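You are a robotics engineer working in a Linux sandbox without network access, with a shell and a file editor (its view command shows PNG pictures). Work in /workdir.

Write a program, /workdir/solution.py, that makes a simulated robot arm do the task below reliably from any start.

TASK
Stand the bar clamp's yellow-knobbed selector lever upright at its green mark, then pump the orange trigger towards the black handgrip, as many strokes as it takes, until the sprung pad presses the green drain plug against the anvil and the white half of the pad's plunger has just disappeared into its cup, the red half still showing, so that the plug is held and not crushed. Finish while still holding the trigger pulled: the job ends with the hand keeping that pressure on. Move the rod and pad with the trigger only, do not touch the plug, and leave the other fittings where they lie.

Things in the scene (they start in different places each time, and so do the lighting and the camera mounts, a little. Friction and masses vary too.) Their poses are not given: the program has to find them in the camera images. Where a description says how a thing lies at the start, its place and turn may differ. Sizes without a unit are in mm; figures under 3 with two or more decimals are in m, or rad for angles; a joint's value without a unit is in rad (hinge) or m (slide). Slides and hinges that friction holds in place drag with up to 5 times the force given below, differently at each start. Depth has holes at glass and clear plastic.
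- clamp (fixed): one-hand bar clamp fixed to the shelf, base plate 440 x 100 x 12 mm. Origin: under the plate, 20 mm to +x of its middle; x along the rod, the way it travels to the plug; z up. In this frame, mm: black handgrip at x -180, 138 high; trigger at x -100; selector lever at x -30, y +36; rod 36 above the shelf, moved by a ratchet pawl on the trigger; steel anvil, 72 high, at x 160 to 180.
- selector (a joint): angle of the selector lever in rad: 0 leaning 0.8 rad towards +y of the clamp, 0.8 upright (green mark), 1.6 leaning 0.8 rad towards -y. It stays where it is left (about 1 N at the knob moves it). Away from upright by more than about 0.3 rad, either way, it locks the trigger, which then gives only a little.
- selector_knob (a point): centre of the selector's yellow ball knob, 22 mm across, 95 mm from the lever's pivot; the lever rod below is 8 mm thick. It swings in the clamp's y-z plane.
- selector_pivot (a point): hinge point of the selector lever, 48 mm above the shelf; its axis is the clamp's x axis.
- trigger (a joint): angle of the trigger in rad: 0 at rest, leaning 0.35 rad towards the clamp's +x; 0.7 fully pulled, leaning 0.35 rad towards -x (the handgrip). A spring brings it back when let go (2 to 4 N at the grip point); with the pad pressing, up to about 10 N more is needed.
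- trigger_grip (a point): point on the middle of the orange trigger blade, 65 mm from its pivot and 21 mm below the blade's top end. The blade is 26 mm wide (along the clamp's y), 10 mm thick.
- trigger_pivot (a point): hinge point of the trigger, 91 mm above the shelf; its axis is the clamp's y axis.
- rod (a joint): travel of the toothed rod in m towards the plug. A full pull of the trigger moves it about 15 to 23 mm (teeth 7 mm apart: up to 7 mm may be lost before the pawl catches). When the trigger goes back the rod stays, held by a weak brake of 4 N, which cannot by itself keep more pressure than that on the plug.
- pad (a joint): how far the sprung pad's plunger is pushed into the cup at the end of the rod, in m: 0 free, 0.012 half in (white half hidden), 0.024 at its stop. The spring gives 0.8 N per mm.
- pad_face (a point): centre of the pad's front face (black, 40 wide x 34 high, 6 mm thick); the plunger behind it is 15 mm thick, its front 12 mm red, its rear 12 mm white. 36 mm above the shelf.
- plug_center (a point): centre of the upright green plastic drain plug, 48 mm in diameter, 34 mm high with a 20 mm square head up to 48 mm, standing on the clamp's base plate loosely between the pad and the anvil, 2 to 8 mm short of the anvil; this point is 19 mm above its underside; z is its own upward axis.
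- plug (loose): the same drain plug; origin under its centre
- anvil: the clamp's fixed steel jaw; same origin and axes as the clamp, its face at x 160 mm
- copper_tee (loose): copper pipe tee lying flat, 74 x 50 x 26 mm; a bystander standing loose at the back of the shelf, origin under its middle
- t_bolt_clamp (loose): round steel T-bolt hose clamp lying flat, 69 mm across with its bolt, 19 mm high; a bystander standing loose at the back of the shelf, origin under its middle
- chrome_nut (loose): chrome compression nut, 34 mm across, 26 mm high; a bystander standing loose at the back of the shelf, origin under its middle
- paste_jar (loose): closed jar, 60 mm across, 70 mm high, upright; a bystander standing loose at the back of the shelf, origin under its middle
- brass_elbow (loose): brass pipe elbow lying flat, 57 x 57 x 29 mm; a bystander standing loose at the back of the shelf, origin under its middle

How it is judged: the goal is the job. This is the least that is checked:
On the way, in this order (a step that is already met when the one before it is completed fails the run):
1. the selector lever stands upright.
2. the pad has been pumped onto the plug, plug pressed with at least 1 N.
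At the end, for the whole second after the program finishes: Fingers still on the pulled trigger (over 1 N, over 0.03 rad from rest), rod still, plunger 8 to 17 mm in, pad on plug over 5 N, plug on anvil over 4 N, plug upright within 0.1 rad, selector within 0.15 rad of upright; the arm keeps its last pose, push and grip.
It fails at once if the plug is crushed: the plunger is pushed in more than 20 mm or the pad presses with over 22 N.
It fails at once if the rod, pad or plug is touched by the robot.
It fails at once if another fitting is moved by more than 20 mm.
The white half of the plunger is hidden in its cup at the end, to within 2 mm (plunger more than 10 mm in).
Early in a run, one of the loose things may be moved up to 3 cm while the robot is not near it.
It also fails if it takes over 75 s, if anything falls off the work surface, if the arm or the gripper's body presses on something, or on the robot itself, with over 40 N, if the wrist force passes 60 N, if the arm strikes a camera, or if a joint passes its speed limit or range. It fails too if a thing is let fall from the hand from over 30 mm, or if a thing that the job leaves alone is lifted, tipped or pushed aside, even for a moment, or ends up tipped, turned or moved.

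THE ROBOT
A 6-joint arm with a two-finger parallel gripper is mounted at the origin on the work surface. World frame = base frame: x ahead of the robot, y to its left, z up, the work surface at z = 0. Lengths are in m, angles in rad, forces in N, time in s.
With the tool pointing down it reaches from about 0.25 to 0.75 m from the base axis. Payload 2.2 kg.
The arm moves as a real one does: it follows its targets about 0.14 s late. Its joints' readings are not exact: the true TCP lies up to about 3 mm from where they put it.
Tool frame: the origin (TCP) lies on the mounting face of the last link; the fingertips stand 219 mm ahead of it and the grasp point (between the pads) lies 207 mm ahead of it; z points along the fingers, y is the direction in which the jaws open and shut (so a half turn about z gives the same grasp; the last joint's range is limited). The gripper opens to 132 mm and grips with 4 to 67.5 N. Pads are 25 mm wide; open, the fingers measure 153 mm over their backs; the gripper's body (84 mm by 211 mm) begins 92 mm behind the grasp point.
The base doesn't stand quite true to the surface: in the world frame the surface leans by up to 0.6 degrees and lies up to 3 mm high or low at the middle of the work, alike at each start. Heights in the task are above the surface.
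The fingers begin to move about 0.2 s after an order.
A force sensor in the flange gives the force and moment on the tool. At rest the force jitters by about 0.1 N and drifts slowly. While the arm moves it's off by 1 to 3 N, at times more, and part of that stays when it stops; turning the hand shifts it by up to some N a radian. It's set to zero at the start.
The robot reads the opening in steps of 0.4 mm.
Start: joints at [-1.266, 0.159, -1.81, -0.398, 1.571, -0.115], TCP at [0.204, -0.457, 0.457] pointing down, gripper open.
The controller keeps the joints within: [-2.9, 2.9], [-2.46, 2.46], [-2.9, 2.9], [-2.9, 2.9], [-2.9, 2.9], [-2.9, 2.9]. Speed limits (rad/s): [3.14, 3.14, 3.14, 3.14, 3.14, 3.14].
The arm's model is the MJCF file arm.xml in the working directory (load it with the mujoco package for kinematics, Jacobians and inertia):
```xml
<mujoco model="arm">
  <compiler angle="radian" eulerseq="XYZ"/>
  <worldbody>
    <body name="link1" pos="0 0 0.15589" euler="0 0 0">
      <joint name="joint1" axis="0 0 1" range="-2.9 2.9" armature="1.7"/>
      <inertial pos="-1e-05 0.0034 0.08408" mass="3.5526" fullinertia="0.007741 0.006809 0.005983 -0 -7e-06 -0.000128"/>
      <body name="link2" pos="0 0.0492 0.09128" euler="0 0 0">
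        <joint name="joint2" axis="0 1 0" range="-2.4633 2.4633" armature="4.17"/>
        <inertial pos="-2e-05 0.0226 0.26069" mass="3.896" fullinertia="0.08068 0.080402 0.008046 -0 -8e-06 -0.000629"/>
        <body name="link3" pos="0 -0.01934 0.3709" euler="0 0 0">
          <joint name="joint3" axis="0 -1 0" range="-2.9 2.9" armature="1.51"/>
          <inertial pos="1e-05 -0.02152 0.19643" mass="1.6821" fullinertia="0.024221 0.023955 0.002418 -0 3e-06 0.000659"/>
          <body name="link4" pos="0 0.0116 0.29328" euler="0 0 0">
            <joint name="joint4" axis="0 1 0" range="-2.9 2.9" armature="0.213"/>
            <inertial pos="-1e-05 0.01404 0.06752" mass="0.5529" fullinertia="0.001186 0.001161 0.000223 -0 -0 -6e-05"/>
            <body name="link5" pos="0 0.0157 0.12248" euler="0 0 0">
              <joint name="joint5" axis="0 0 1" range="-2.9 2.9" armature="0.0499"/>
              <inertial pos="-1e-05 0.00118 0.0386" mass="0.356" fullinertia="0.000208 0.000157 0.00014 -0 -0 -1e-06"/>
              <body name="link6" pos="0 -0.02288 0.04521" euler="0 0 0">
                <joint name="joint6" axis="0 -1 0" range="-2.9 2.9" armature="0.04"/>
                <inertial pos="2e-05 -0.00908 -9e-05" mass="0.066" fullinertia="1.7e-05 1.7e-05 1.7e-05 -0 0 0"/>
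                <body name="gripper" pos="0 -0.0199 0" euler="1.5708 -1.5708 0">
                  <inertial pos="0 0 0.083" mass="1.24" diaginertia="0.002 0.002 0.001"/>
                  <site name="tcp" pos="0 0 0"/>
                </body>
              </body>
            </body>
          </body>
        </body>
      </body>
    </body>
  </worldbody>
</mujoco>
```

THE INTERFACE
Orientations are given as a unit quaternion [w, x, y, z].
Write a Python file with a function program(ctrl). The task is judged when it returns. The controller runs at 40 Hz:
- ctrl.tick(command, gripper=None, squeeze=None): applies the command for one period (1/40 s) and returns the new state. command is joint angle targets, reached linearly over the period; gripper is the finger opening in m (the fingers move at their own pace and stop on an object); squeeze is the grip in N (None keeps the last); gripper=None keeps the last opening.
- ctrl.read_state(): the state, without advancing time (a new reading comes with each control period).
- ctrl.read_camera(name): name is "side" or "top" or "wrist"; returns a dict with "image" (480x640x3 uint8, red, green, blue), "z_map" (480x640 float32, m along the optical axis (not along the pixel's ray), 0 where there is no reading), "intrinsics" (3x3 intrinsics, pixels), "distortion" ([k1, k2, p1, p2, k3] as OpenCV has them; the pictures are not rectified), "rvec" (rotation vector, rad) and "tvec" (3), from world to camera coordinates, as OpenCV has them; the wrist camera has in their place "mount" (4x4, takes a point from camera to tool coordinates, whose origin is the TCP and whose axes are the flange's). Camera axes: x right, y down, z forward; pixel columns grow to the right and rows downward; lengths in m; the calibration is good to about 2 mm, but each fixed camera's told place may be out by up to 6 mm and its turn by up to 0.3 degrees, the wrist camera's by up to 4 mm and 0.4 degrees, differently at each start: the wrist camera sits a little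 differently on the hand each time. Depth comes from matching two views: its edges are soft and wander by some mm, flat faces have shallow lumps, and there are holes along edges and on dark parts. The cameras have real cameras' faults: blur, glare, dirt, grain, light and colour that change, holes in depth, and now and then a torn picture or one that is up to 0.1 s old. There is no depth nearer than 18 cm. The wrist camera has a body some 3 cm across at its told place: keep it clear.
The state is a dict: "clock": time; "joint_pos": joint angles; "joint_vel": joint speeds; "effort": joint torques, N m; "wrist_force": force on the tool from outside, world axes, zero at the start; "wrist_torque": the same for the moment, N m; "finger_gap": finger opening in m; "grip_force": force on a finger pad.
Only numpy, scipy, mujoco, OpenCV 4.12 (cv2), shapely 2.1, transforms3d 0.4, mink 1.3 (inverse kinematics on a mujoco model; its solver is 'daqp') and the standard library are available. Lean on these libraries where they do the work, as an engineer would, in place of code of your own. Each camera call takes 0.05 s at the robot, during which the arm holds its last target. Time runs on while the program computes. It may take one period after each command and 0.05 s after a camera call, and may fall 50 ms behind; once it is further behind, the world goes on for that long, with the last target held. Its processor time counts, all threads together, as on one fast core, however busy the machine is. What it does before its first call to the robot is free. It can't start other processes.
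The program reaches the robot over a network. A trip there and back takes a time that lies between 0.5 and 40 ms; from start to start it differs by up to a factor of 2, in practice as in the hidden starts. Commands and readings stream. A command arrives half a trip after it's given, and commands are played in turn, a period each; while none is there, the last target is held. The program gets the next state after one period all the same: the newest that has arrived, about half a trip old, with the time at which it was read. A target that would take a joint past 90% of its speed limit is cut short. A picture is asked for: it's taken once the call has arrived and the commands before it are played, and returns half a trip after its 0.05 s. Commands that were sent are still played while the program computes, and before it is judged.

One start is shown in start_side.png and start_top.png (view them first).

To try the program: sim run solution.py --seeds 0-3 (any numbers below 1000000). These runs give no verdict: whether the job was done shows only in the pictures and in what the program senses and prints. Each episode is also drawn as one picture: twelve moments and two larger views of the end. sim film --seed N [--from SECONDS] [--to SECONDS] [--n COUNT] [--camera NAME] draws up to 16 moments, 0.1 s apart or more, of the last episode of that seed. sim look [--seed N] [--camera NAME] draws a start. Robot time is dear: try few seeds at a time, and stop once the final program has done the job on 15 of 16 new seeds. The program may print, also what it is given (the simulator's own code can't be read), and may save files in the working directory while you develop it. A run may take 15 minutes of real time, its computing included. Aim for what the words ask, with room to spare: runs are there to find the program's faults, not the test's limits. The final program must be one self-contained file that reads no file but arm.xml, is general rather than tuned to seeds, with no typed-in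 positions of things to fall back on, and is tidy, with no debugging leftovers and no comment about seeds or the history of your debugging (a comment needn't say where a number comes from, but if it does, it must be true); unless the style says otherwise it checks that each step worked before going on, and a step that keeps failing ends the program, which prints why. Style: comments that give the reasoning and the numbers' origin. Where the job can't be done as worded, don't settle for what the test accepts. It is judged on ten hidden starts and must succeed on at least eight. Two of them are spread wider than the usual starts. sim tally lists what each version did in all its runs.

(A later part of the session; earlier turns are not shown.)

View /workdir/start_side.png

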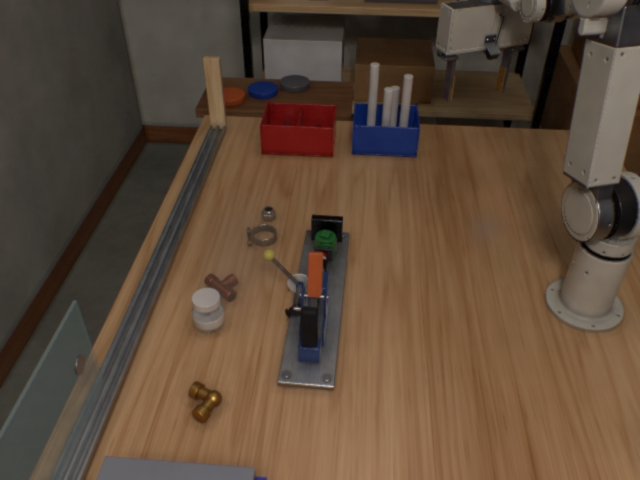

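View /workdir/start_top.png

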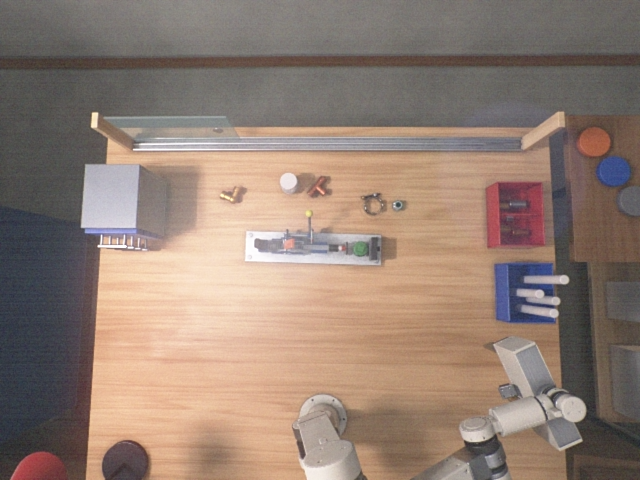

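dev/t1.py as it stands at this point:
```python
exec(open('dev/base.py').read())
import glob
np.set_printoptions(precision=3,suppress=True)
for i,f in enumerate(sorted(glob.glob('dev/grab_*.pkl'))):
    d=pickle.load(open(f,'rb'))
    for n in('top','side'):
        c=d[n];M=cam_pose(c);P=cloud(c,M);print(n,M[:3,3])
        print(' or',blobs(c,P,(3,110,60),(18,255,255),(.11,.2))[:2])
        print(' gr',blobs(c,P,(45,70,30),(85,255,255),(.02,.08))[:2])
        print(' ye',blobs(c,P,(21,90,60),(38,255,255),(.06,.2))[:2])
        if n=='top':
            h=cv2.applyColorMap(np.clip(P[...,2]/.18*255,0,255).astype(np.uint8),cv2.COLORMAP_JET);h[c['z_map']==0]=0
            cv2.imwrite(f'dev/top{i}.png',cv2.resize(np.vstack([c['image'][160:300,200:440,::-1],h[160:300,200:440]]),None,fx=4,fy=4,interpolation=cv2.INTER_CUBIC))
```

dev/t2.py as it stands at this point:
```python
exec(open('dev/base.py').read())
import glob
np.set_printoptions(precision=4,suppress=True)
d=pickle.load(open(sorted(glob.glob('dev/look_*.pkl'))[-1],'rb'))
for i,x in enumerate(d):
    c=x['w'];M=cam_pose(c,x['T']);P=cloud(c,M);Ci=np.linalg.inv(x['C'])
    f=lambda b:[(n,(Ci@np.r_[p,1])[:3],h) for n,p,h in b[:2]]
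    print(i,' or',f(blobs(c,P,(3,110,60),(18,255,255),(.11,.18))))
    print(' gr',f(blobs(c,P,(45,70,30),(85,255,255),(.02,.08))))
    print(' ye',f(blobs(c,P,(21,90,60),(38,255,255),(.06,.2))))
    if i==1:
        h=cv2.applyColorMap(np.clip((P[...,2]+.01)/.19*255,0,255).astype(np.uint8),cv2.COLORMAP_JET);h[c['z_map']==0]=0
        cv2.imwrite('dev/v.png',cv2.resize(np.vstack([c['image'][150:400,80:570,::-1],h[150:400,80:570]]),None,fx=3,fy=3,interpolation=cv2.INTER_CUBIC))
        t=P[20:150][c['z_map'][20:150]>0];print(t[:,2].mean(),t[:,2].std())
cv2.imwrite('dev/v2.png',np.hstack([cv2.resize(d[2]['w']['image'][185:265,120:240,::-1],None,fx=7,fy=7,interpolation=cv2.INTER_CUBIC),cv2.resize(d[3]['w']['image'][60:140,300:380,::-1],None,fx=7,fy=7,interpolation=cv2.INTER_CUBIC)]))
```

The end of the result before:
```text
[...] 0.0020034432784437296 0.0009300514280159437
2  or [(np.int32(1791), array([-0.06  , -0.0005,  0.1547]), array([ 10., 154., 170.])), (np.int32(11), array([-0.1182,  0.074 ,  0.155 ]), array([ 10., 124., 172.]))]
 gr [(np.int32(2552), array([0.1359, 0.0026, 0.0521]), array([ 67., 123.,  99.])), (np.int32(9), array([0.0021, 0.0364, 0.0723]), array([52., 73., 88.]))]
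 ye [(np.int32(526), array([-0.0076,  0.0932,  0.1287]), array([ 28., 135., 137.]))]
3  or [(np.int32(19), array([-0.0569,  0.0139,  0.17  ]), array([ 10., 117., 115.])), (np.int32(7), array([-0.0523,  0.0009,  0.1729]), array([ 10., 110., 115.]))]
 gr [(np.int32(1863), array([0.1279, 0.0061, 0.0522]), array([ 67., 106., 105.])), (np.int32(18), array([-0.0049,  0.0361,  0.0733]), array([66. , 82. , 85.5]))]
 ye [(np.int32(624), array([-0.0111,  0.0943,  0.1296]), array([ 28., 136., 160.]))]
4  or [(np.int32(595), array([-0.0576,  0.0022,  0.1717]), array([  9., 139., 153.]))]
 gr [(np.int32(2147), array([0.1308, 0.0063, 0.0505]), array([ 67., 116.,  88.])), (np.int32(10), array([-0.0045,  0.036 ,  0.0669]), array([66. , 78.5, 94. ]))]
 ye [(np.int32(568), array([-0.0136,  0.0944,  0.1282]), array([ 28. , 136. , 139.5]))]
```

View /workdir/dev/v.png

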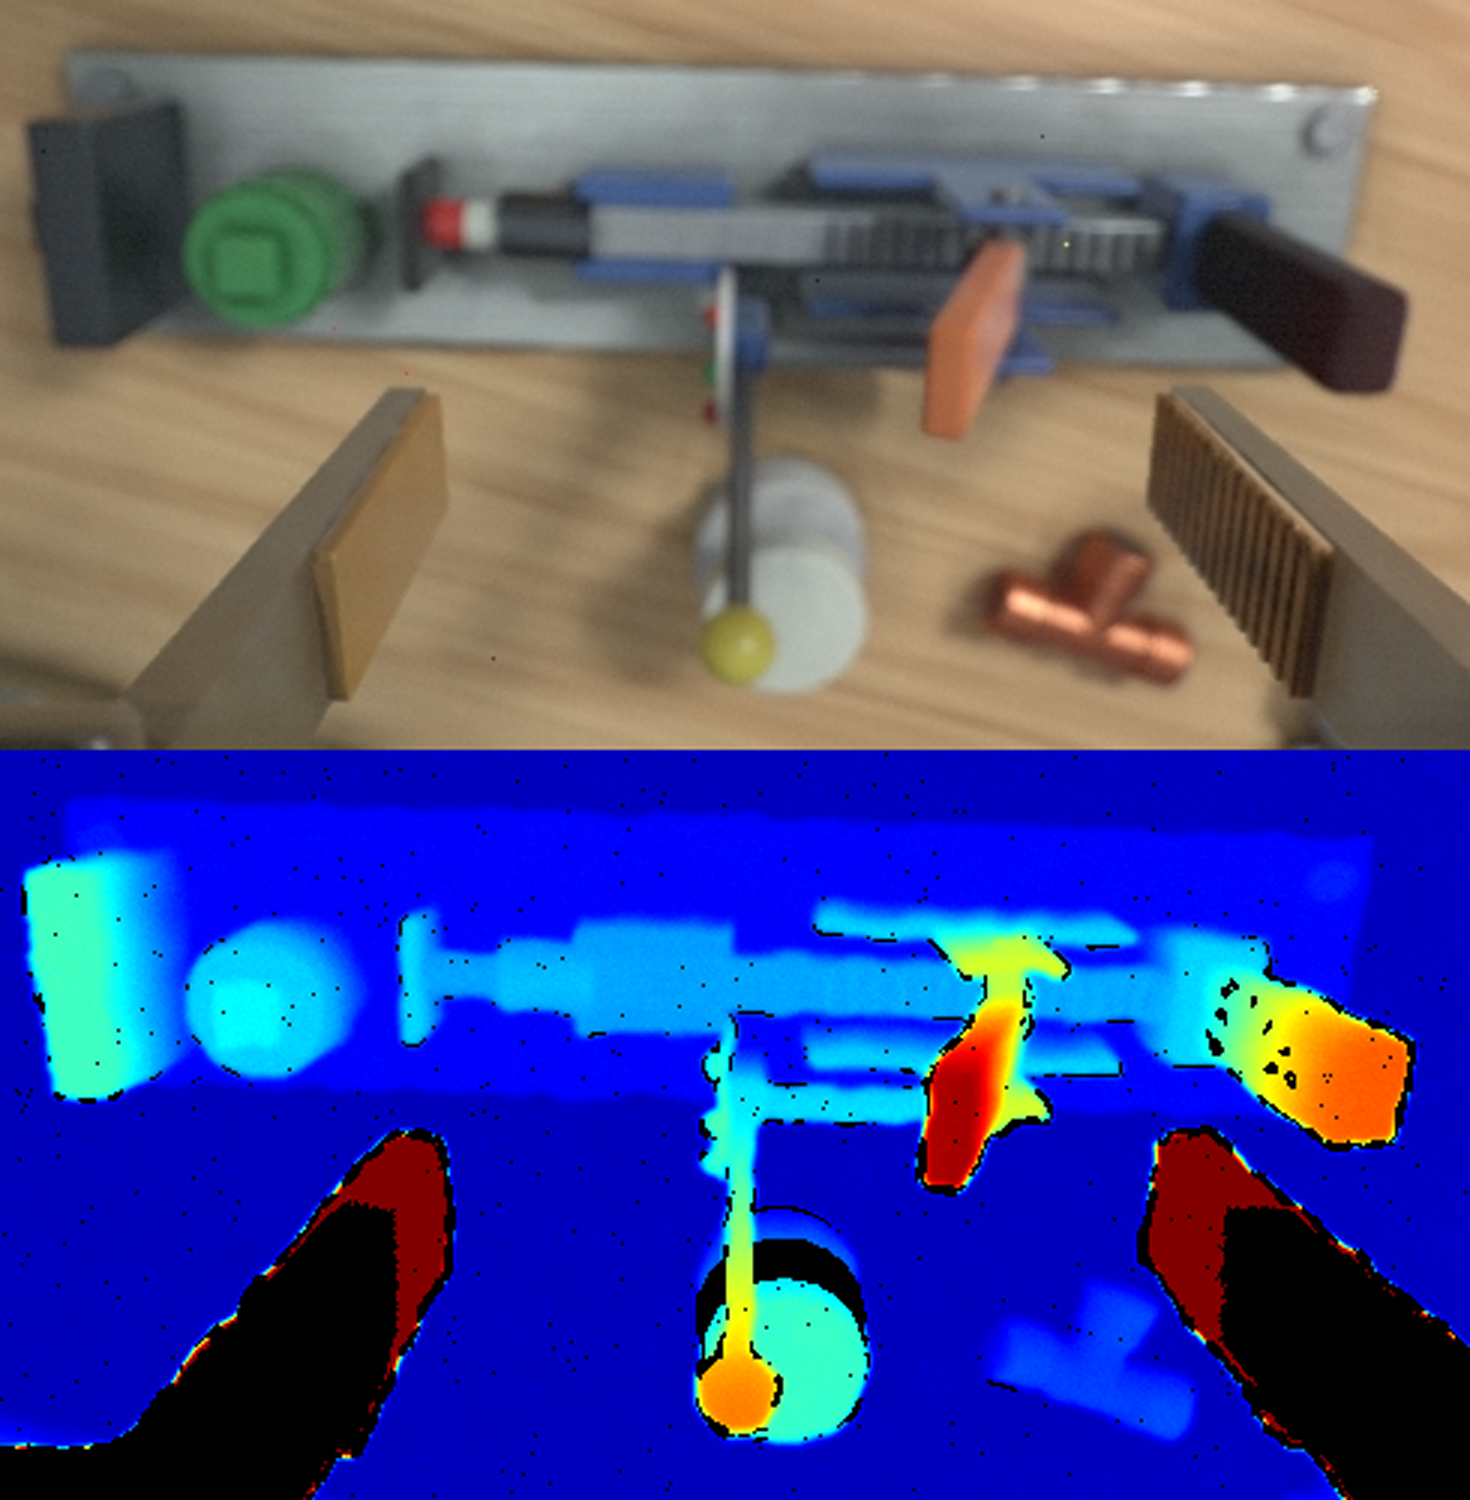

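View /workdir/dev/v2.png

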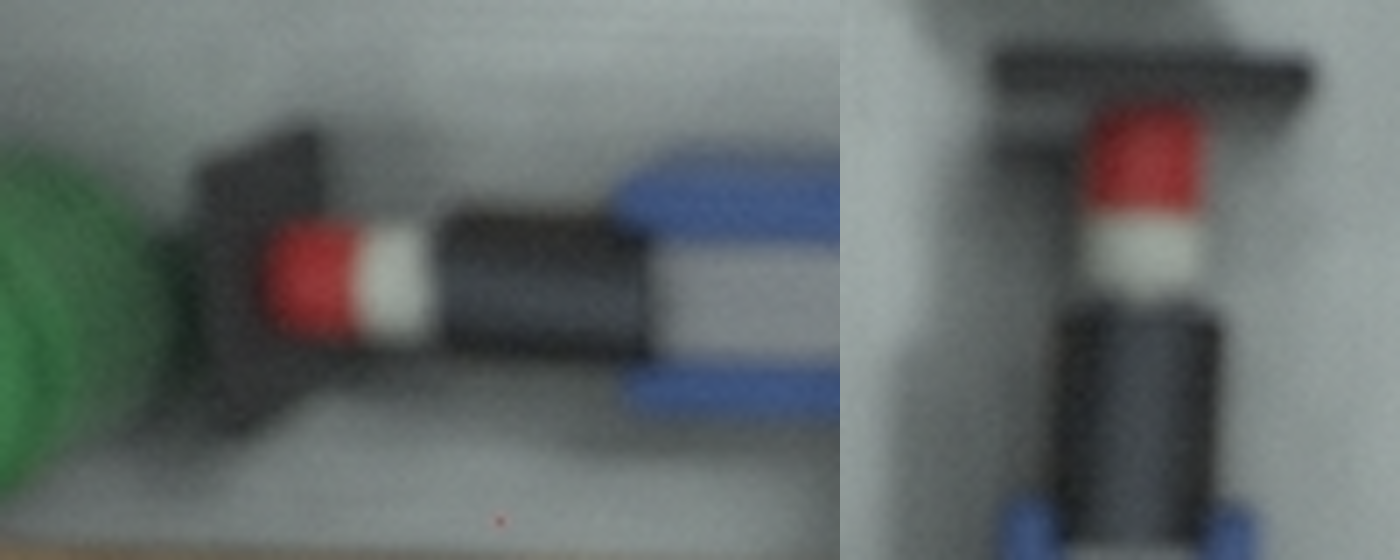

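```bash
cd /workdir; cat > dev/t3.py <<'E'
exec(open('dev/base.py').read())
import glob
import matplotlib; matplotlib.use('Agg'); import matplotlib.pyplot as plt
np.set_printoptions(precision=4,suppress=True)
d=pickle.load(open(sorted(glob.glob('dev/look_*.pkl'))[-1],'rb'))
fig,ax=plt.subplots(5,1,figsize=(16,18))
for i in (0,1,2):
    x=d[i];c=x['w'];M=cam_pose(c,x['T']);P=cloud(c,np.linalg.inv(x['C'])@M)
    ok=c['z_map']>.18
    p=P[ok];col=c['image'][ok]
    t=p[abs(p[:,2])<.007]
    for k in range(3):
        co=np.linalg.lstsq(np.c_[t[:,:2],np.ones(len(t))],t[:,2],rcond=None)[0]; t=p[abs(p[:,2]-p[:,:2]@co[:2]-co[2])<.003]
    h=p[:,2]-p[:,:2]@co[:2]-co[2]
    s=(h>.006)&(h<.016)&(abs(p[:,1])<.065)&(abs(p[:,0])<.26)
    r=cv2.minAreaRect((p[s,:2]*1000).astype(np.float32));print(co,r)
    an=np.radians((r[2]+45)%90-45);R=np.array([[np.cos(an),-np.sin(an)],[np.sin(an),np.cos(an)]])
    xy=(p[:,:2]*1000-r[0])@R-[20,0];h*=1000
    if i==1:
        s=(h>5)&(abs(xy[:,1])<120)&(abs(xy[:,0])<260);o=np.argsort(h[s])
        ax[0].scatter(*xy[s][o].T,c=col[s][o]/255,s=4);ax[0].set_aspect(1);ax[0].grid()
        s=(h>5)&(abs(xy[:,1])<5)&(abs(xy[:,0])<260)
        ax[1].scatter(xy[s,0],h[s],c=col[s]/255,s=4);ax[1].set_aspect(1);ax[1].grid()
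    C=np.eye(4);C[:2,:2]=R;C[:2,3]=(r[0]+R@[20,0])/1000;C[2,3]=co[2]+co[0]*.07
    W=np.linalg.inv(M)@x['C']@C;cam=np.linalg.inv(W)[:3,3];print(cam)
    xs=np.arange(0,130,.25);n=np.r_[0,cam[1],cam[2]-.036];n/=np.linalg.norm(n)
    pts=np.c_[xs/1000,0*xs,0*xs+.036]+.0075*n
    uv=cv2.projectPoints(pts,cv2.Rodrigues(W[:3,:3])[0],W[:3,3],c['intrinsics'],c['distortion'])[0].astype(np.float32)
    pr=cv2.remap(c['image'],uv,None,cv2.INTER_LINEAR)[:,0]
    for k in range(3):ax[2+i].plot(xs,pr[:,k],'rgb'[k])
    ax[2+i].set_xticks(np.arange(0,130,5));ax[2+i].grid()
plt.tight_layout();plt.savefig('dev/v.png',dpi=90)
E
python dev/t3.py
```

View /workdir/dev/v.png

```text
Traceback (most recent call last):
  File "/workdir/dev/t3.py", line 3, in <module>
    import matplotlib; matplotlib.use('Agg'); import matplotlib.pyplot as plt
    ^^^^^^^^^^^^^^^^^
ModuleNotFoundError: No module named 'matplotlib'
```

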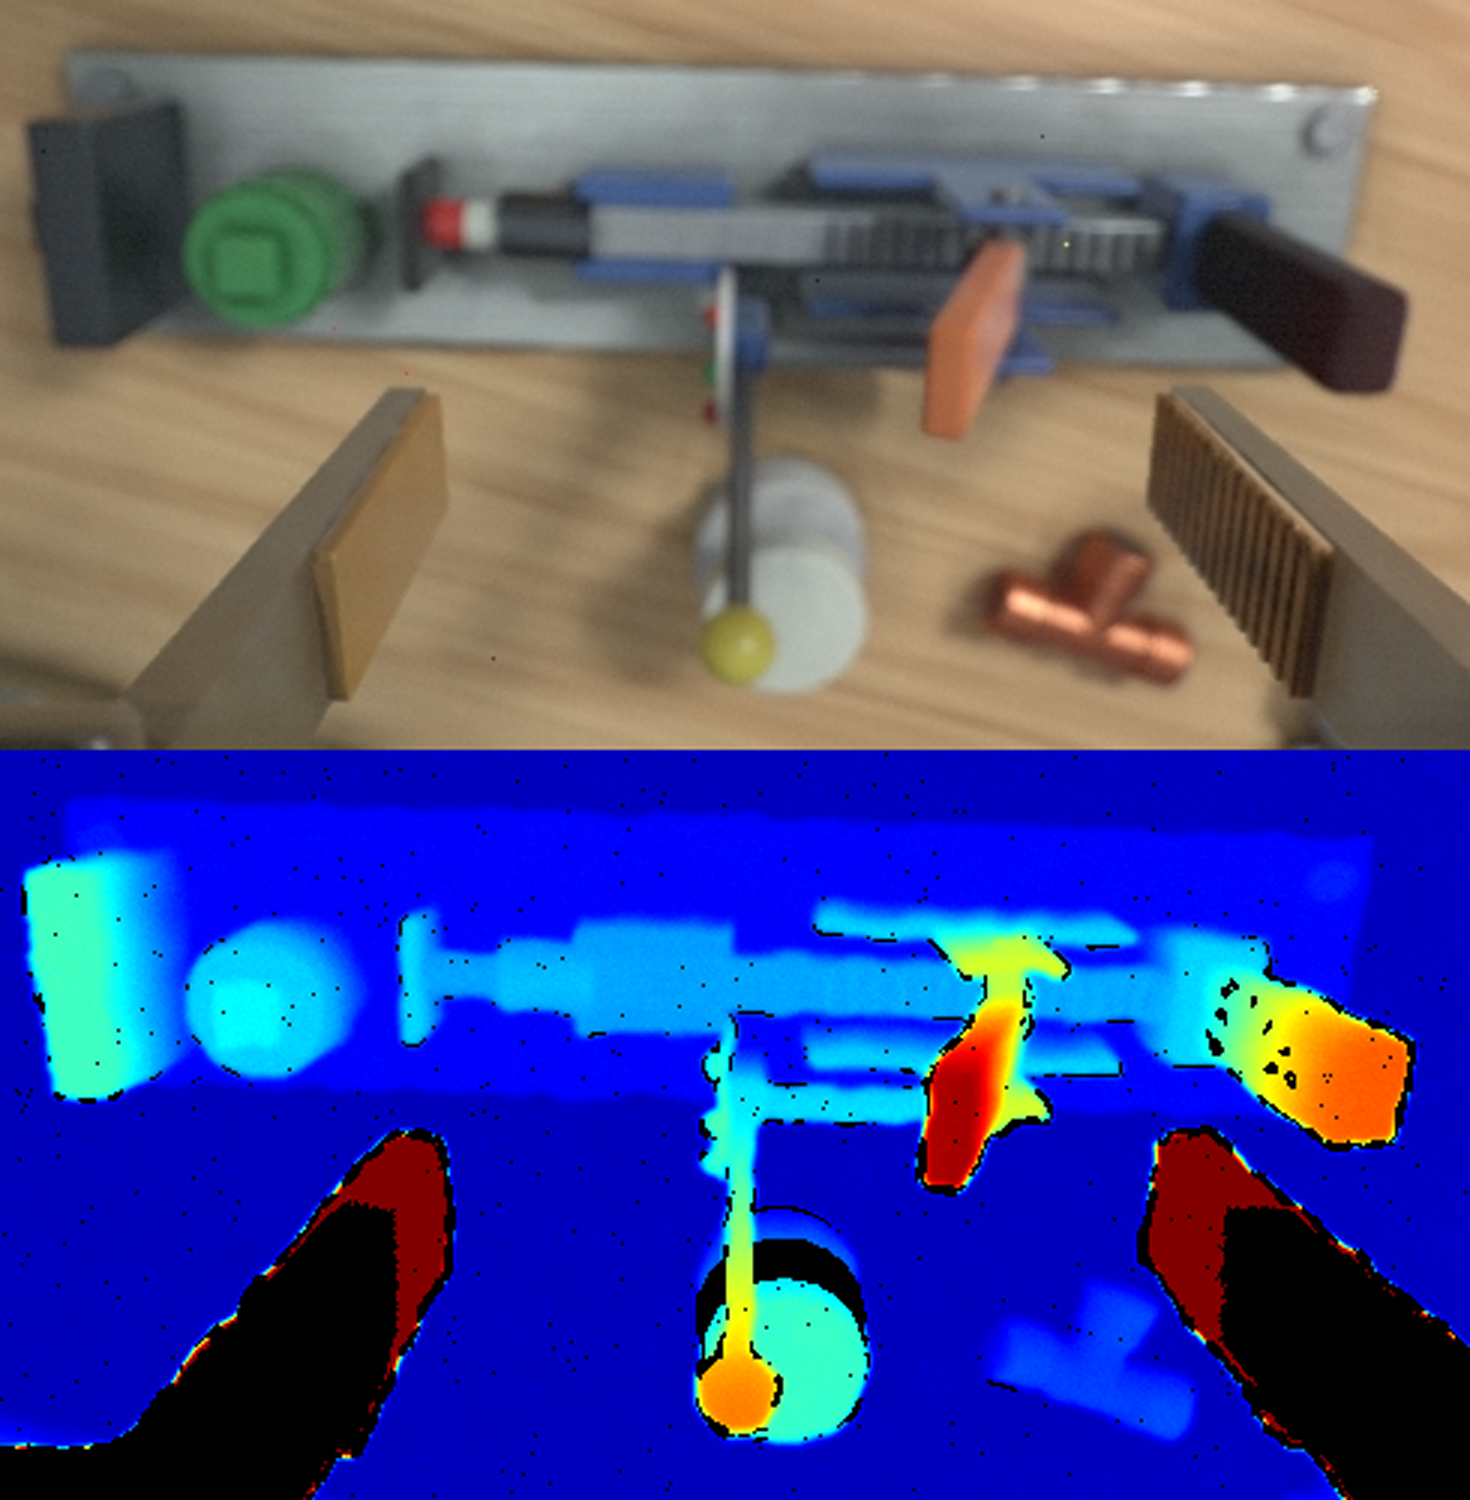

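```bash
cd /workdir; cat > dev/plot.py <<'E'
import cv2,numpy as np
def plot(x,y,col,xr,yr,W=1560,H=300,gx=10,gy=10,im=None,r=2):
    f=lambda a,b:(int((a-xr[0])/(xr[1]-xr[0])*W),int(H-(b-yr[0])/(yr[1]-yr[0])*H))
    if im is None:
        im=np.full((H,W,3),255,np.uint8)
        for g in np.arange(np.ceil(xr[0]/gx)*gx,xr[1],gx):cv2.line(im,f(g,yr[0]),f(g,yr[1]),(220,220,220));cv2.putText(im,'%g'%g,(f(g,0)[0],H-3),0,.35,(0,0,0))
        for g in np.arange(np.ceil(yr[0]/gy)*gy,yr[1],gy):cv2.line(im,f(xr[0],g),f(xr[1],g),(220,220,220));cv2.putText(im,'%g'%g,(0,f(0,g)[1]),0,.35,(0,0,0))
    col=np.broadcast_to(col,(len(x),3))
    for a,b,c in zip(x,y,col):cv2.circle(im,f(a,b),r,[int(v) for v in c[::-1]],-1)
    return im
E
python - <<'E'
s=open('dev/t3.py').read()
s=s.replace("import matplotlib; matplotlib.use('Agg'); import matplotlib.pyplot as plt","from plot import plot").replace("fig,ax=plt.subplots(5,1,figsize=(16,18))","ims=[];pl=[]")
s=s.replace("ax[0].scatter(*xy[s][o].T,c=col[s][o]/255,s=4);ax[0].set_aspect(1);ax[0].grid()","ims.append(plot(*xy[s][o].T,col[s][o],(-260,260),(-60,120),H=540,gx=20,gy=20))")
s=s.replace("ax[1].scatter(xy[s,0],h[s],c=col[s]/255,s=4);ax[1].set_aspect(1);ax[1].grid()","ims.append(plot(xy[s,0],h[s],col[s],(-260,260),(0,180),H=540,gx=20,gy=20))")
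s=s[:s.index("    for k in range(3):ax[2+i]")]+"""    im=None
    for k in range(3):im=plot(xs,pr[:,k],np.eye(3)[k]*220,(0,130),(0,220),H=220,gx=5,gy=50,im=im)
    pl.append(im)
cv2.imwrite('dev/v.png',np.vstack(ims+pl))
"""
open('dev/t3.py','w').write(s)
E
python dev/t3.py
```

View /workdir/dev/v.png

```text
[-0.002  -0.0011  0.0019] ((-0.2761077880859375, 6.825706481933594), (115.36224365234375, 480.1835632324219), 88.4862060546875)
[-0.0225 -0.0908  0.4385]
[-0.0021 -0.0011  0.0019] ((-3.93853759765625, 7.435283660888672), (117.82329559326172, 493.8355712890625), 88.52423858642578)
[-0.0189 -0.0912  0.3988]
[-0.0024 -0.0014  0.0017] ((16.488037109375, 6.586006164550781), (115.13888549804688, 475.33062744140625), 88.36326599121094)
[-0.0996 -0.0926  0.3985]
```

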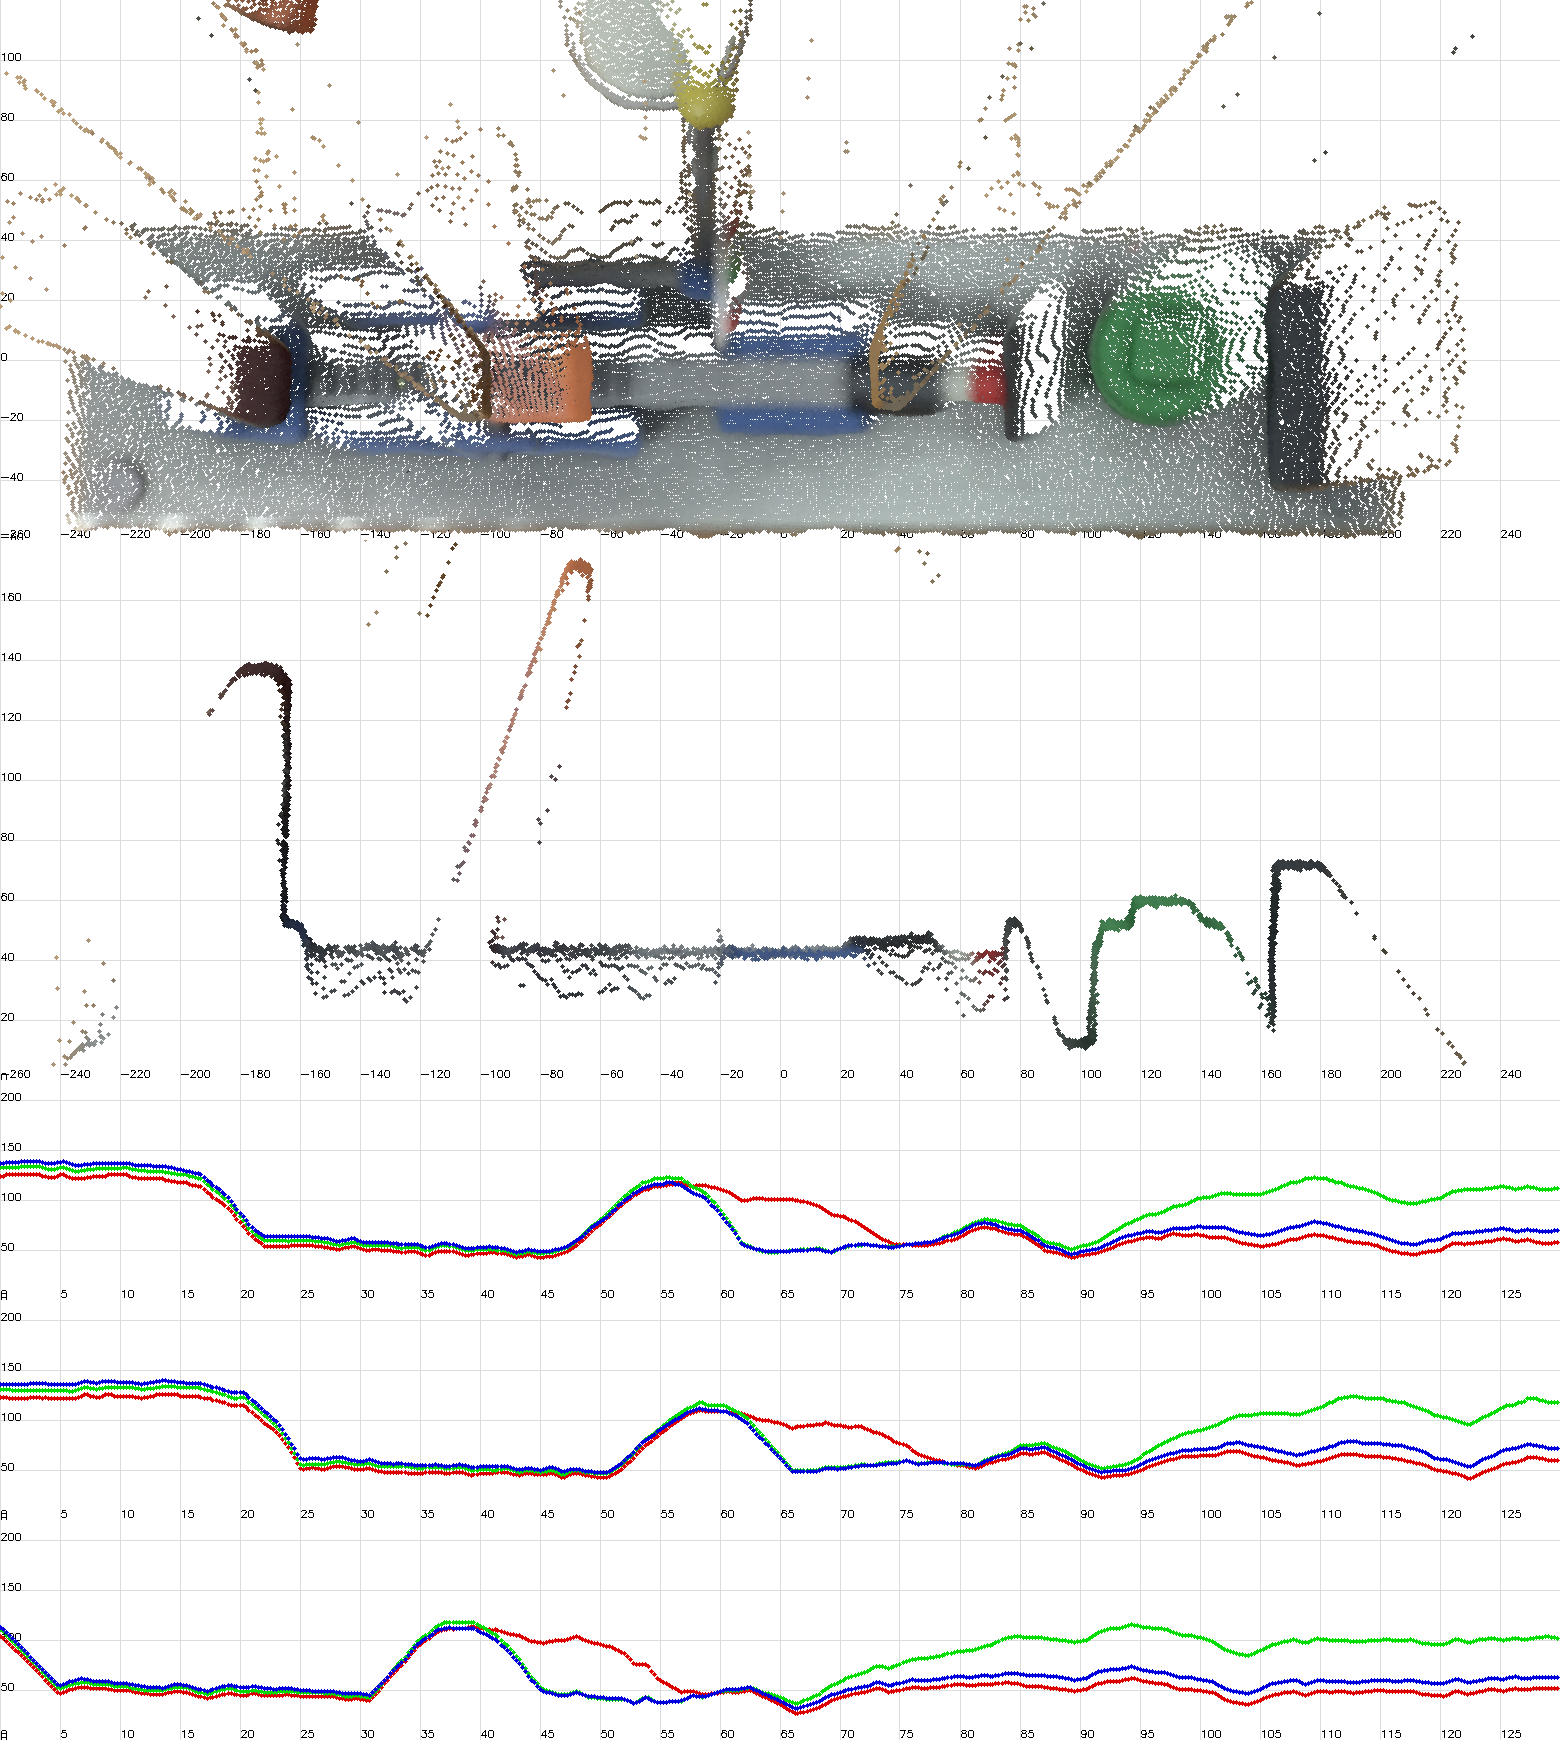

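```bash
cd /workdir; cat > solution.py <<'E'
"""Stand the bar clamp's selector upright, then pump its trigger until the plug is held."""
import cv2
import mink
import mujoco
import numpy as np
from scipy.ndimage import gaussian_filter1d
from scipy.spatial.transform import Rotation

DT = 1 / 40
FINGERTIP = 0.219
GRASP_POINT = 0.207

PLATE_TOP = 0.012
PLATE_WIDTH = 0.100
SELECTOR_PIVOT = np.array([-0.030, 0.036, 0.048])
SELECTOR_LENGTH = 0.095
KNOB_RADIUS = 0.011
TRIGGER_PIVOT = np.array([-0.100, 0.0, 0.091])
BLADE_LENGTH = 0.086
BLADE_THICKNESS = 0.010
REST_LEAN = 0.35
TRIGGER_TOP = TRIGGER_PIVOT + BLADE_LENGTH * np.array([np.sin(REST_LEAN), 0, np.cos(REST_LEAN)])
PLUNGER_TOP = 0.036 + 0.0075
ROD_PER_RAD = 0.023 / 0.7

ORANGE = ((2, 80, 50), (19, 255, 255))
YELLOW = ((19, 60, 50), (42, 255, 255))
GREEN = ((45, 50, 25), (90, 255, 255))

PUMP_TILT = 0.2
PUMP_GAP = 0.040
PUMP_OVERLAP = 0.014
RELEASED = -0.08
FULL_PULL = 0.62
PLUNGER_AIM = 0.013


class Failure(Exception):
    """A step did not work; the message says why."""


def apply(pose, points):
    return points @ pose[:3, :3].T + pose[:3, 3]


def make_pose(rotation, position):
    pose = np.eye(4)
    pose[:3, :3], pose[:3, 3] = rotation, position
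    return pose


def flat_pose(heading, position):
    return make_pose(Rotation.from_euler("z", heading).as_matrix(), position)


def smooth_steps(seconds):
    u = np.linspace(0, 1, int(np.ceil(seconds / DT)) + 1)[1:]
    return u ** 3 * (10 - 15 * u + 6 * u ** 2)


class Arm:
    def __init__(self, ctrl):
        model = mujoco.MjModel.from_xml_path("arm.xml")
        self.config = mink.Configuration(model)
        self.task = mink.FrameTask("tcp", "site", position_cost=1.0, orientation_cost=0.5)
        self.limits = [mink.ConfigurationLimit(model)]
        self.ctrl = ctrl
        self.state = ctrl.read_state()
        self.target = np.array(self.state["joint_pos"])

    def fk(self, joints):
        self.config.update(np.array(joints))
        return self.config.get_transform_frame_to_world("tcp", "site").as_matrix()

    def ik(self, pose):
        self.config.update(self.target)
        self.task.set_target(mink.SE3.from_matrix(pose))
        for _ in range(100):
            if np.linalg.norm(self.task.compute_error(self.config)) < 1e-5:
                return self.config.q.copy()
            step = mink.solve_ik(self.config, [self.task], 1.0, "daqp", damping=1e-6, limits=self.limits)
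            self.config.integrate_inplace(step, 0.3 / max(0.3, np.abs(step).max()))
        raise Failure(f"the pose at {pose[:3, 3].round(3)} is out of reach")

    def tick(self, joints, **grip):
        self.target = joints
        self.state = self.ctrl.tick(joints, **grip)

    def hold(self, seconds, **grip):
        forces = []
        for _ in range(round(seconds / DT)):
            self.tick(self.target, **grip)
            forces.append(self.state["wrist_force"])
        return np.mean(forces[-4:], axis=0)

    def swing_to(self, pose, **grip):
        start, end = self.target, self.ik(pose)
        for s in smooth_steps(max(0.8, 1.6 * np.abs(end - start).max())):
            self.tick(start + s * (end - start), **grip)

    def follow(self, path, start, end, seconds, force_limit=20.0, **grip):
        before = np.array(self.state["wrist_force"])
        for s in smooth_steps(seconds):
            value = start + s * (end - start)
            self.tick(self.ik(path(value)), **grip)
            if np.linalg.norm(self.state["wrist_force"] - before) > force_limit:
                raise Failure("the hand met something in its way")

    def move_to(self, pose, speed=0.10, **options):
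        start = self.fk(self.target)
        shift = pose[:3, 3] - start[:3, 3]
        turn = Rotation.from_matrix(pose[:3, :3] @ start[:3, :3].T).as_rotvec()

        def line(s):
            return make_pose(Rotation.from_rotvec(s * turn).as_matrix() @ start[:3, :3], start[:3, 3] + s * shift)

        seconds = max(0.5, np.linalg.norm(shift) / speed, np.linalg.norm(turn) / 0.5)
        self.follow(line, 0.0, 1.0, seconds, **options)

    def look(self, name):
        shot = self.ctrl.read_camera(name)
        if name == "wrist":
            pose = self.fk(self.ctrl.read_state()["joint_pos"]) @ shot["mount"]
        else:
            pose = np.linalg.inv(make_pose(Rotation.from_rotvec(shot["rvec"]).as_matrix(), shot["tvec"]))
        return View(shot, pose)


class View:
    def __init__(self, shot, pose):
        self.image, self.depth = shot["image"], shot["z_map"]
        self.intrinsics, self.distortion = np.array(shot["intrinsics"]), np.array(shot["distortion"])
        self.pose = pose

    def cloud(self, frame=np.eye(4)):
        rows, cols = self.depth.shape
        pixels = np.dstack(np.meshgrid(np.arange(cols), np.arange(rows))).astype(np.float32)
        rays = cv2.undistortPoints(pixels.reshape(-1, 1, 2), self.intrinsics, self.distortion)
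        rays = np.dstack([rays.reshape(rows, cols, 2), np.ones((rows, cols))])
        depth = np.where(self.depth > 0, self.depth, np.nan)
        return apply(np.linalg.inv(frame) @ self.pose, rays * depth[..., None])

    def coloured(self, hsv_range):
        return cv2.inRange(cv2.cvtColor(self.image, cv2.COLOR_RGB2HSV), *hsv_range) > 0

    def sample(self, frame, grid):
        points = apply(np.linalg.inv(self.pose) @ frame, grid.reshape(-1, 3))
        pixels = cv2.projectPoints(points, np.zeros(3), np.zeros(3), self.intrinsics, self.distortion)[0]
        pixels = pixels.reshape(*grid.shape[:2], 2).astype(np.float32)
        return (cv2.remap(self.image, pixels, None, cv2.INTER_LINEAR) / 255.0) ** 2.2


def blobs(mask, min_pixels):
    count, labels, stats, _ = cv2.connectedComponentsWithStats(mask.astype(np.uint8))
    areas = stats[:, cv2.CC_STAT_AREA]
    return [labels == i for i in sorted(range(1, count), key=lambda i: -areas[i]) if areas[i] >= min_pixels]


def inside(points, centre, half_size):
    return np.all(np.abs(points - centre) < half_size, axis=-1)


def locate_roughly(view):
    points = view.cloud()
    height = points[..., 2]
    in_reach = (np.hypot(points[..., 0], points[..., 1]) < 0.9) & (points[..., 0] > 0.15)
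    triggers = blobs(view.coloured(ORANGE) & in_reach & (height > 0.115) & (height < 0.19), 12)
    plugs = blobs(view.coloured(GREEN) & in_reach & (height > 0.025) & (height < 0.08), 30)
    for plug in plugs:
        for trigger in triggers:
            blade = np.median(points[trigger], axis=0)
            along = (np.median(points[plug], axis=0) - blade)[:2]
            if 0.16 < np.linalg.norm(along) < 0.25:
                origin = blade[:2] + 0.078 * along / np.linalg.norm(along)
                return flat_pose(np.arctan2(along[1], along[0]), [*origin, 0.0])
    raise Failure("no orange trigger with a green plug in front of it")


def find_knob(view, points):
    region = inside(points, SELECTOR_PIVOT + [0, 0, 0.08], [0.035, 0.11, 0.04])
    found = blobs(view.coloured(YELLOW) & region, 100)
    if not found:
        raise Failure("the yellow knob is not in view")
    return found[0]


def knob_centre(view, frame, points):
    ball = points[find_knob(view, points)]
    camera = apply(np.linalg.inv(frame), view.pose[:3, 3])
    ranges = np.linalg.norm(ball - camera, axis=1)
    direction = np.mean((ball - camera) / ranges[:, None], axis=0)
    return camera + direction / np.linalg.norm(direction) * (np.percentile(ranges, 10) + KNOB_RADIUS)


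def locate_exactly(view, rough):
    points = view.cloud(rough)
    shelf = points[::4, ::4][inside(points[::4, ::4], 0, [0.3, 0.25, 0.012])]
    design = np.c_[shelf[:, :2], np.ones(len(shelf))]
    level = np.abs(shelf[:, 2] - np.median(shelf[:, 2])) < 0.005
    for _ in range(3):
        plane = np.linalg.lstsq(design[level], shelf[level, 2], rcond=None)[0]
        level = np.abs(shelf[:, 2] - design @ plane) < 0.003
    lean = Rotation.align_vectors([[-plane[0], -plane[1], 1]], [[0, 0, 1]])[0].as_matrix()
    frame = rough @ make_pose(lean, [0, 0, plane[2]])

    points = view.cloud(frame)
    plate = inside(points, [-0.02, 0, PLATE_TOP], [0.26, 0.09, 0.004]).astype(np.uint8)
    pieces = blobs(cv2.morphologyEx(plate, cv2.MORPH_OPEN, np.ones((5, 5), np.uint8)), 400)
    if not pieces:
        raise Failure("the clamp's base plate is not in view")
    outline = points[np.any(pieces, axis=0)][:, :2]
    centre, size, degrees = cv2.minAreaRect((1000 * outline).astype(np.float32))
    if abs(min(size) / 1000 - PLATE_WIDTH) > 0.008 or max(size) < 350:
        raise Failure(f"the base plate measures {max(size):.0f} x {min(size):.0f} mm")
    frame = frame @ flat_pose(np.radians((degrees + 45) % 90 - 45), [centre[0] / 1000 + 0.02, centre[1] / 1000, 0])

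    points = view.cloud(frame)
    knob = knob_centre(view, frame, points)
    frame = frame @ flat_pose(0, [knob[0] - SELECTOR_PIVOT[0], 0, 0])
    points = view.cloud(frame)
    top = points[view.coloured(ORANGE) & inside(points, TRIGGER_TOP, [0.02, 0.025, 0.005])]
    print("plate", np.round(size, 1), "knob", knob.round(4), "top", (np.mean(top, axis=0) - TRIGGER_TOP).round(4), len(top))
    if len(top) < 50 or np.linalg.norm(np.mean(top, axis=0) - TRIGGER_TOP) > 0.007:
        raise Failure("the trigger is not where the plate and the knob put it")
    return frame


def selector_lean(view, frame):
    lever = knob_centre(view, frame, view.cloud(frame)) - SELECTOR_PIVOT
    print("lever", lever.round(4), np.linalg.norm(lever))
    if abs(np.linalg.norm(lever) - SELECTOR_LENGTH) > 0.008:
        raise Failure("the yellow knob is not on the selector's arc")
    return np.arctan2(lever[1], lever[2])


def plunger_edges(view, frame):
    step = 0.00025
    xs, ys = np.arange(-0.03, 0.13, step), np.arange(-0.014, 0.0141, 0.001)
    grid = np.dstack([*np.meshgrid(xs, ys), np.full((len(ys), len(xs)), PLUNGER_TOP)])
    strip = view.sample(frame, grid)
    redness = strip[..., 0] - strip[..., 1:].max(axis=-1)
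    redness[:, xs < 0.02] = 0
    row, col = np.unravel_index(np.argmax(cv2.blur(redness, (24, 11))), redness.shape)
    rows = slice(max(row - 3, 0), row + 4)
    red = gaussian_filter1d(redness[rows].mean(axis=0), 2)
    grey = gaussian_filter1d(strip[rows].mean(axis=(0, 2)), 2)

    def falling_edge(profile, lo, hi):
        drop = -gaussian_filter1d(profile, 6, order=1)
        i = lo + np.argmax(drop[lo:hi])
        high, low = profile[i - 20:i - 12].mean(), profile[i + 12:i + 20].mean()
        share = np.clip((profile[i - 12:i + 12] - low) / (high - low), 0, 1).sum()
        return xs[i - 12] + step * (share - 0.5)

    front = falling_edge(red, col, col + 48)
    i = np.searchsorted(xs, front)
    rear = falling_edge(grey, max(i - 240, 20), i - 112)
    return front, rear


class Job:
    def __init__(self, ctrl):
        self.arm = Arm(ctrl)
        self.frame = None
        self.pull = RELEASED

    def retry(self, measure, cameras=("wrist",) * 4):
        for camera in cameras:
            try:
                return measure(self.arm.look(camera))
            except Failure as failure:
                reason = failure
                self.arm.hold(0.15)
        raise reason

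    def hand(self, point, tool_point, roll=0.0, tilt=0.0):
        outward = np.sign(self.frame[:2, 1] @ self.frame[:2, 3])
        down = np.array([[0, outward, 0], [outward, 0, 0], [0, 0, -1]])
        rotation = Rotation.from_euler("xy", [roll, -tilt]).as_matrix() @ down
        offset = np.array([0, outward * tool_point[0], tool_point[1]])
        return self.frame @ make_pose(rotation, point - rotation @ offset)

    def survey_pose(self):
        outward = np.sign(self.frame[:2, 1] @ self.frame[:2, 3])
        return self.hand(np.array([-0.01, -0.01 * outward, 0.225]), (0, FINGERTIP), roll=0.2 * outward)

    def knob_pose(self, lean, above=0.0):
        knob = SELECTOR_PIVOT + SELECTOR_LENGTH * np.array([0, np.sin(lean), np.cos(lean)])
        return self.hand(knob + [0, 0, above], (0, GRASP_POINT), roll=0.3 * lean)

    def trigger_pose(self, pull, above=0.0):
        lean = REST_LEAN - pull
        edge = (TRIGGER_PIVOT + BLADE_LENGTH * np.array([np.sin(lean), 0, np.cos(lean)])
                + BLADE_THICKNESS / 2 * np.array([np.cos(lean), 0, -np.sin(lean)]))
        return self.hand(edge, (PUMP_GAP / 2, FINGERTIP - PUMP_OVERLAP + above), tilt=PUMP_TILT)

    def find_clamp(self):
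        self.frame = self.retry(locate_roughly, ("top", "side") * 3)
        self.arm.swing_to(self.survey_pose())
        self.arm.hold(0.5)
        self.frame = self.retry(lambda view: locate_exactly(view, self.frame))

    def set_selector(self):
        arm = self.arm
        lean = self.retry(lambda view: selector_lean(view, self.frame))
        for _ in range(3):
            print(f"selector leans {lean:+.3f} rad")
            arm.move_to(self.knob_pose(lean, above=0.085), speed=0.12, gripper=0.040, squeeze=12.0)
            arm.move_to(self.knob_pose(lean), speed=0.07)
            arm.hold(0.2)
            arm.hold(0.8, gripper=0.0)
            print("gap", arm.state["finger_gap"], arm.state["grip_force"])
            if abs(arm.state["finger_gap"] - 2 * KNOB_RADIUS) < 0.008:
                arm.follow(self.knob_pose, lean, 0.0, 0.6 + 1.8 * abs(lean))
                arm.hold(0.3)
                lean = 0.0
            arm.hold(0.6, gripper=0.036)
            arm.move_to(self.knob_pose(lean, above=0.075))
            arm.move_to(self.survey_pose(), gripper=0.1)
            arm.hold(0.4)
            lean = self.retry(lambda view: selector_lean(view, self.frame))
            if abs(lean) < 0.06:
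                print(f"selector upright, {lean:+.3f} rad")
                return
        raise Failure(f"the selector still leans {lean:+.2f} rad")

    def pull_to(self, pull, rate=0.5):
        self.arm.follow(self.trigger_pose, self.pull, pull, max(0.4, abs(pull - self.pull) / rate), force_limit=25.0)
        self.pull = pull

    def span(self):
        force = self.arm.hold(0.35)
        front, rear = plunger_edges(self.arm.look("wrist"), self.frame)
        s = self.arm.state
        print(f"t {s['clock']:.1f} pull {self.pull:.3f} front {1e3*front:.1f} rear {1e3*rear:.1f} span {1e3*(front-rear):.1f}",
              ((force - self.zero) @ self.frame[:3, :3]).round(1), round(s["grip_force"], 1), round(s["finger_gap"], 4))
        return front - rear

    def pump(self):
        arm = self.arm
        arm.move_to(self.trigger_pose(RELEASED, above=0.04), gripper=PUMP_GAP, squeeze=60.0)
        arm.hold(0.3)
        arm.move_to(self.trigger_pose(RELEASED), speed=0.05, force_limit=10.0)
        self.zero = arm.hold(0.5)
        free = self.span()
        for stroke in range(8):
            while True:
                depth = free - self.span()
                if depth > PLUNGER_AIM - 0.0005:
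                    arm.hold(1.0)
                    self.span()
                    return
                if self.pull >= FULL_PULL:
                    break
                self.pull_to(min(FULL_PULL, self.pull + min(0.12, (PLUNGER_AIM - depth) / ROD_PER_RAD)))
            self.pull_to(RELEASED, rate=0.7)


def program(ctrl):
    job = Job(ctrl)
    try:
        job.find_clamp()
        job.set_selector()
        job.pump()
    except Failure as failure:
        print(f"stopped: {failure}")
E
cat > dev/mk.sh <<'E'
#!/bin/bash
# solution + recorder
cat /workdir/solution.py > /workdir/dev/rec.py
cat >> /workdir/dev/rec.py <<'P'

import pickle, time
_program=program; _look=Arm.look; _init=Job.__init__
LOG={'states':[],'views':[]}; JOB=[]
def _ji(s,c): _init(s,c); JOB.append(s)
Job.__init__=_ji
def _l(s,n):
    v=_look(s,n); j=JOB[0]
    LOG['views'].append(dict(name=n,shot=dict(image=v.image,z_map=v.depth if j.pull==RELEASED else None,intrinsics=v.intrinsics,distortion=v.distortion),pose=v.pose,frame=j.frame,pull=j.pull,state=s.state)); return v
Arm.look=_l
_tick=Arm.tick
def _t(s,q,**k): _tick(s,q,**k); LOG['states'].append((q,s.state))
Arm.tick=_t
def program(ctrl):
    try: _program(ctrl)
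    finally:
        name='/workdir/dev/log_%d.pkl'%(time.time_ns()//1000%10**12); print(name)
        pickle.dump(LOG,open(name,'wb'))
P
E
chmod +x dev/mk.sh; dev/mk.sh
python - <<'E'
import pickle,glob,numpy as np,solution as S
d=pickle.load(open(sorted(glob.glob('dev/look_*.pkl'))[-1],'rb'))
for x in d[:3]:
    v=S.View(x['w'],x['T']@x['w']['mount']); F=S.locate_exactly(v,x['C']); print(F[:3,3],S.selector_lean(v,F),np.array(S.plunger_edges(v,F))*1e3)
E
```

```text
plate [101.1 440.5] knob [-0.0298  0.0954  0.1202] top [-0.0014 -0.0021 -0.0009] 360
lever [0.     0.0594 0.0722] 0.09353054293429634
[ 0.61316299 -0.06344423  0.00185193] 0.6888019008822294 [69.39299071 17.83771045]
plate [100.5 441.1] knob [-0.0298  0.0955  0.1201] top [-0.0014 -0.0027 -0.0011] 499
lever [-0.      0.0595  0.0721] 0.09349726150053765
[ 0.61288657 -0.06354137  0.00182707] 0.6901965387660624 [69.4682929  17.46991626]
plate [101.1 441.1] knob [-0.03    0.0953  0.1203] top [-0.0024 -0.0028 -0.0011] 492
lever [0.     0.0593 0.0723] 0.09353683861200356
[ 0.61373956 -0.06336888  0.0016783 ] 0.6872789934039653 [68.99503332 16.786074  ]
```

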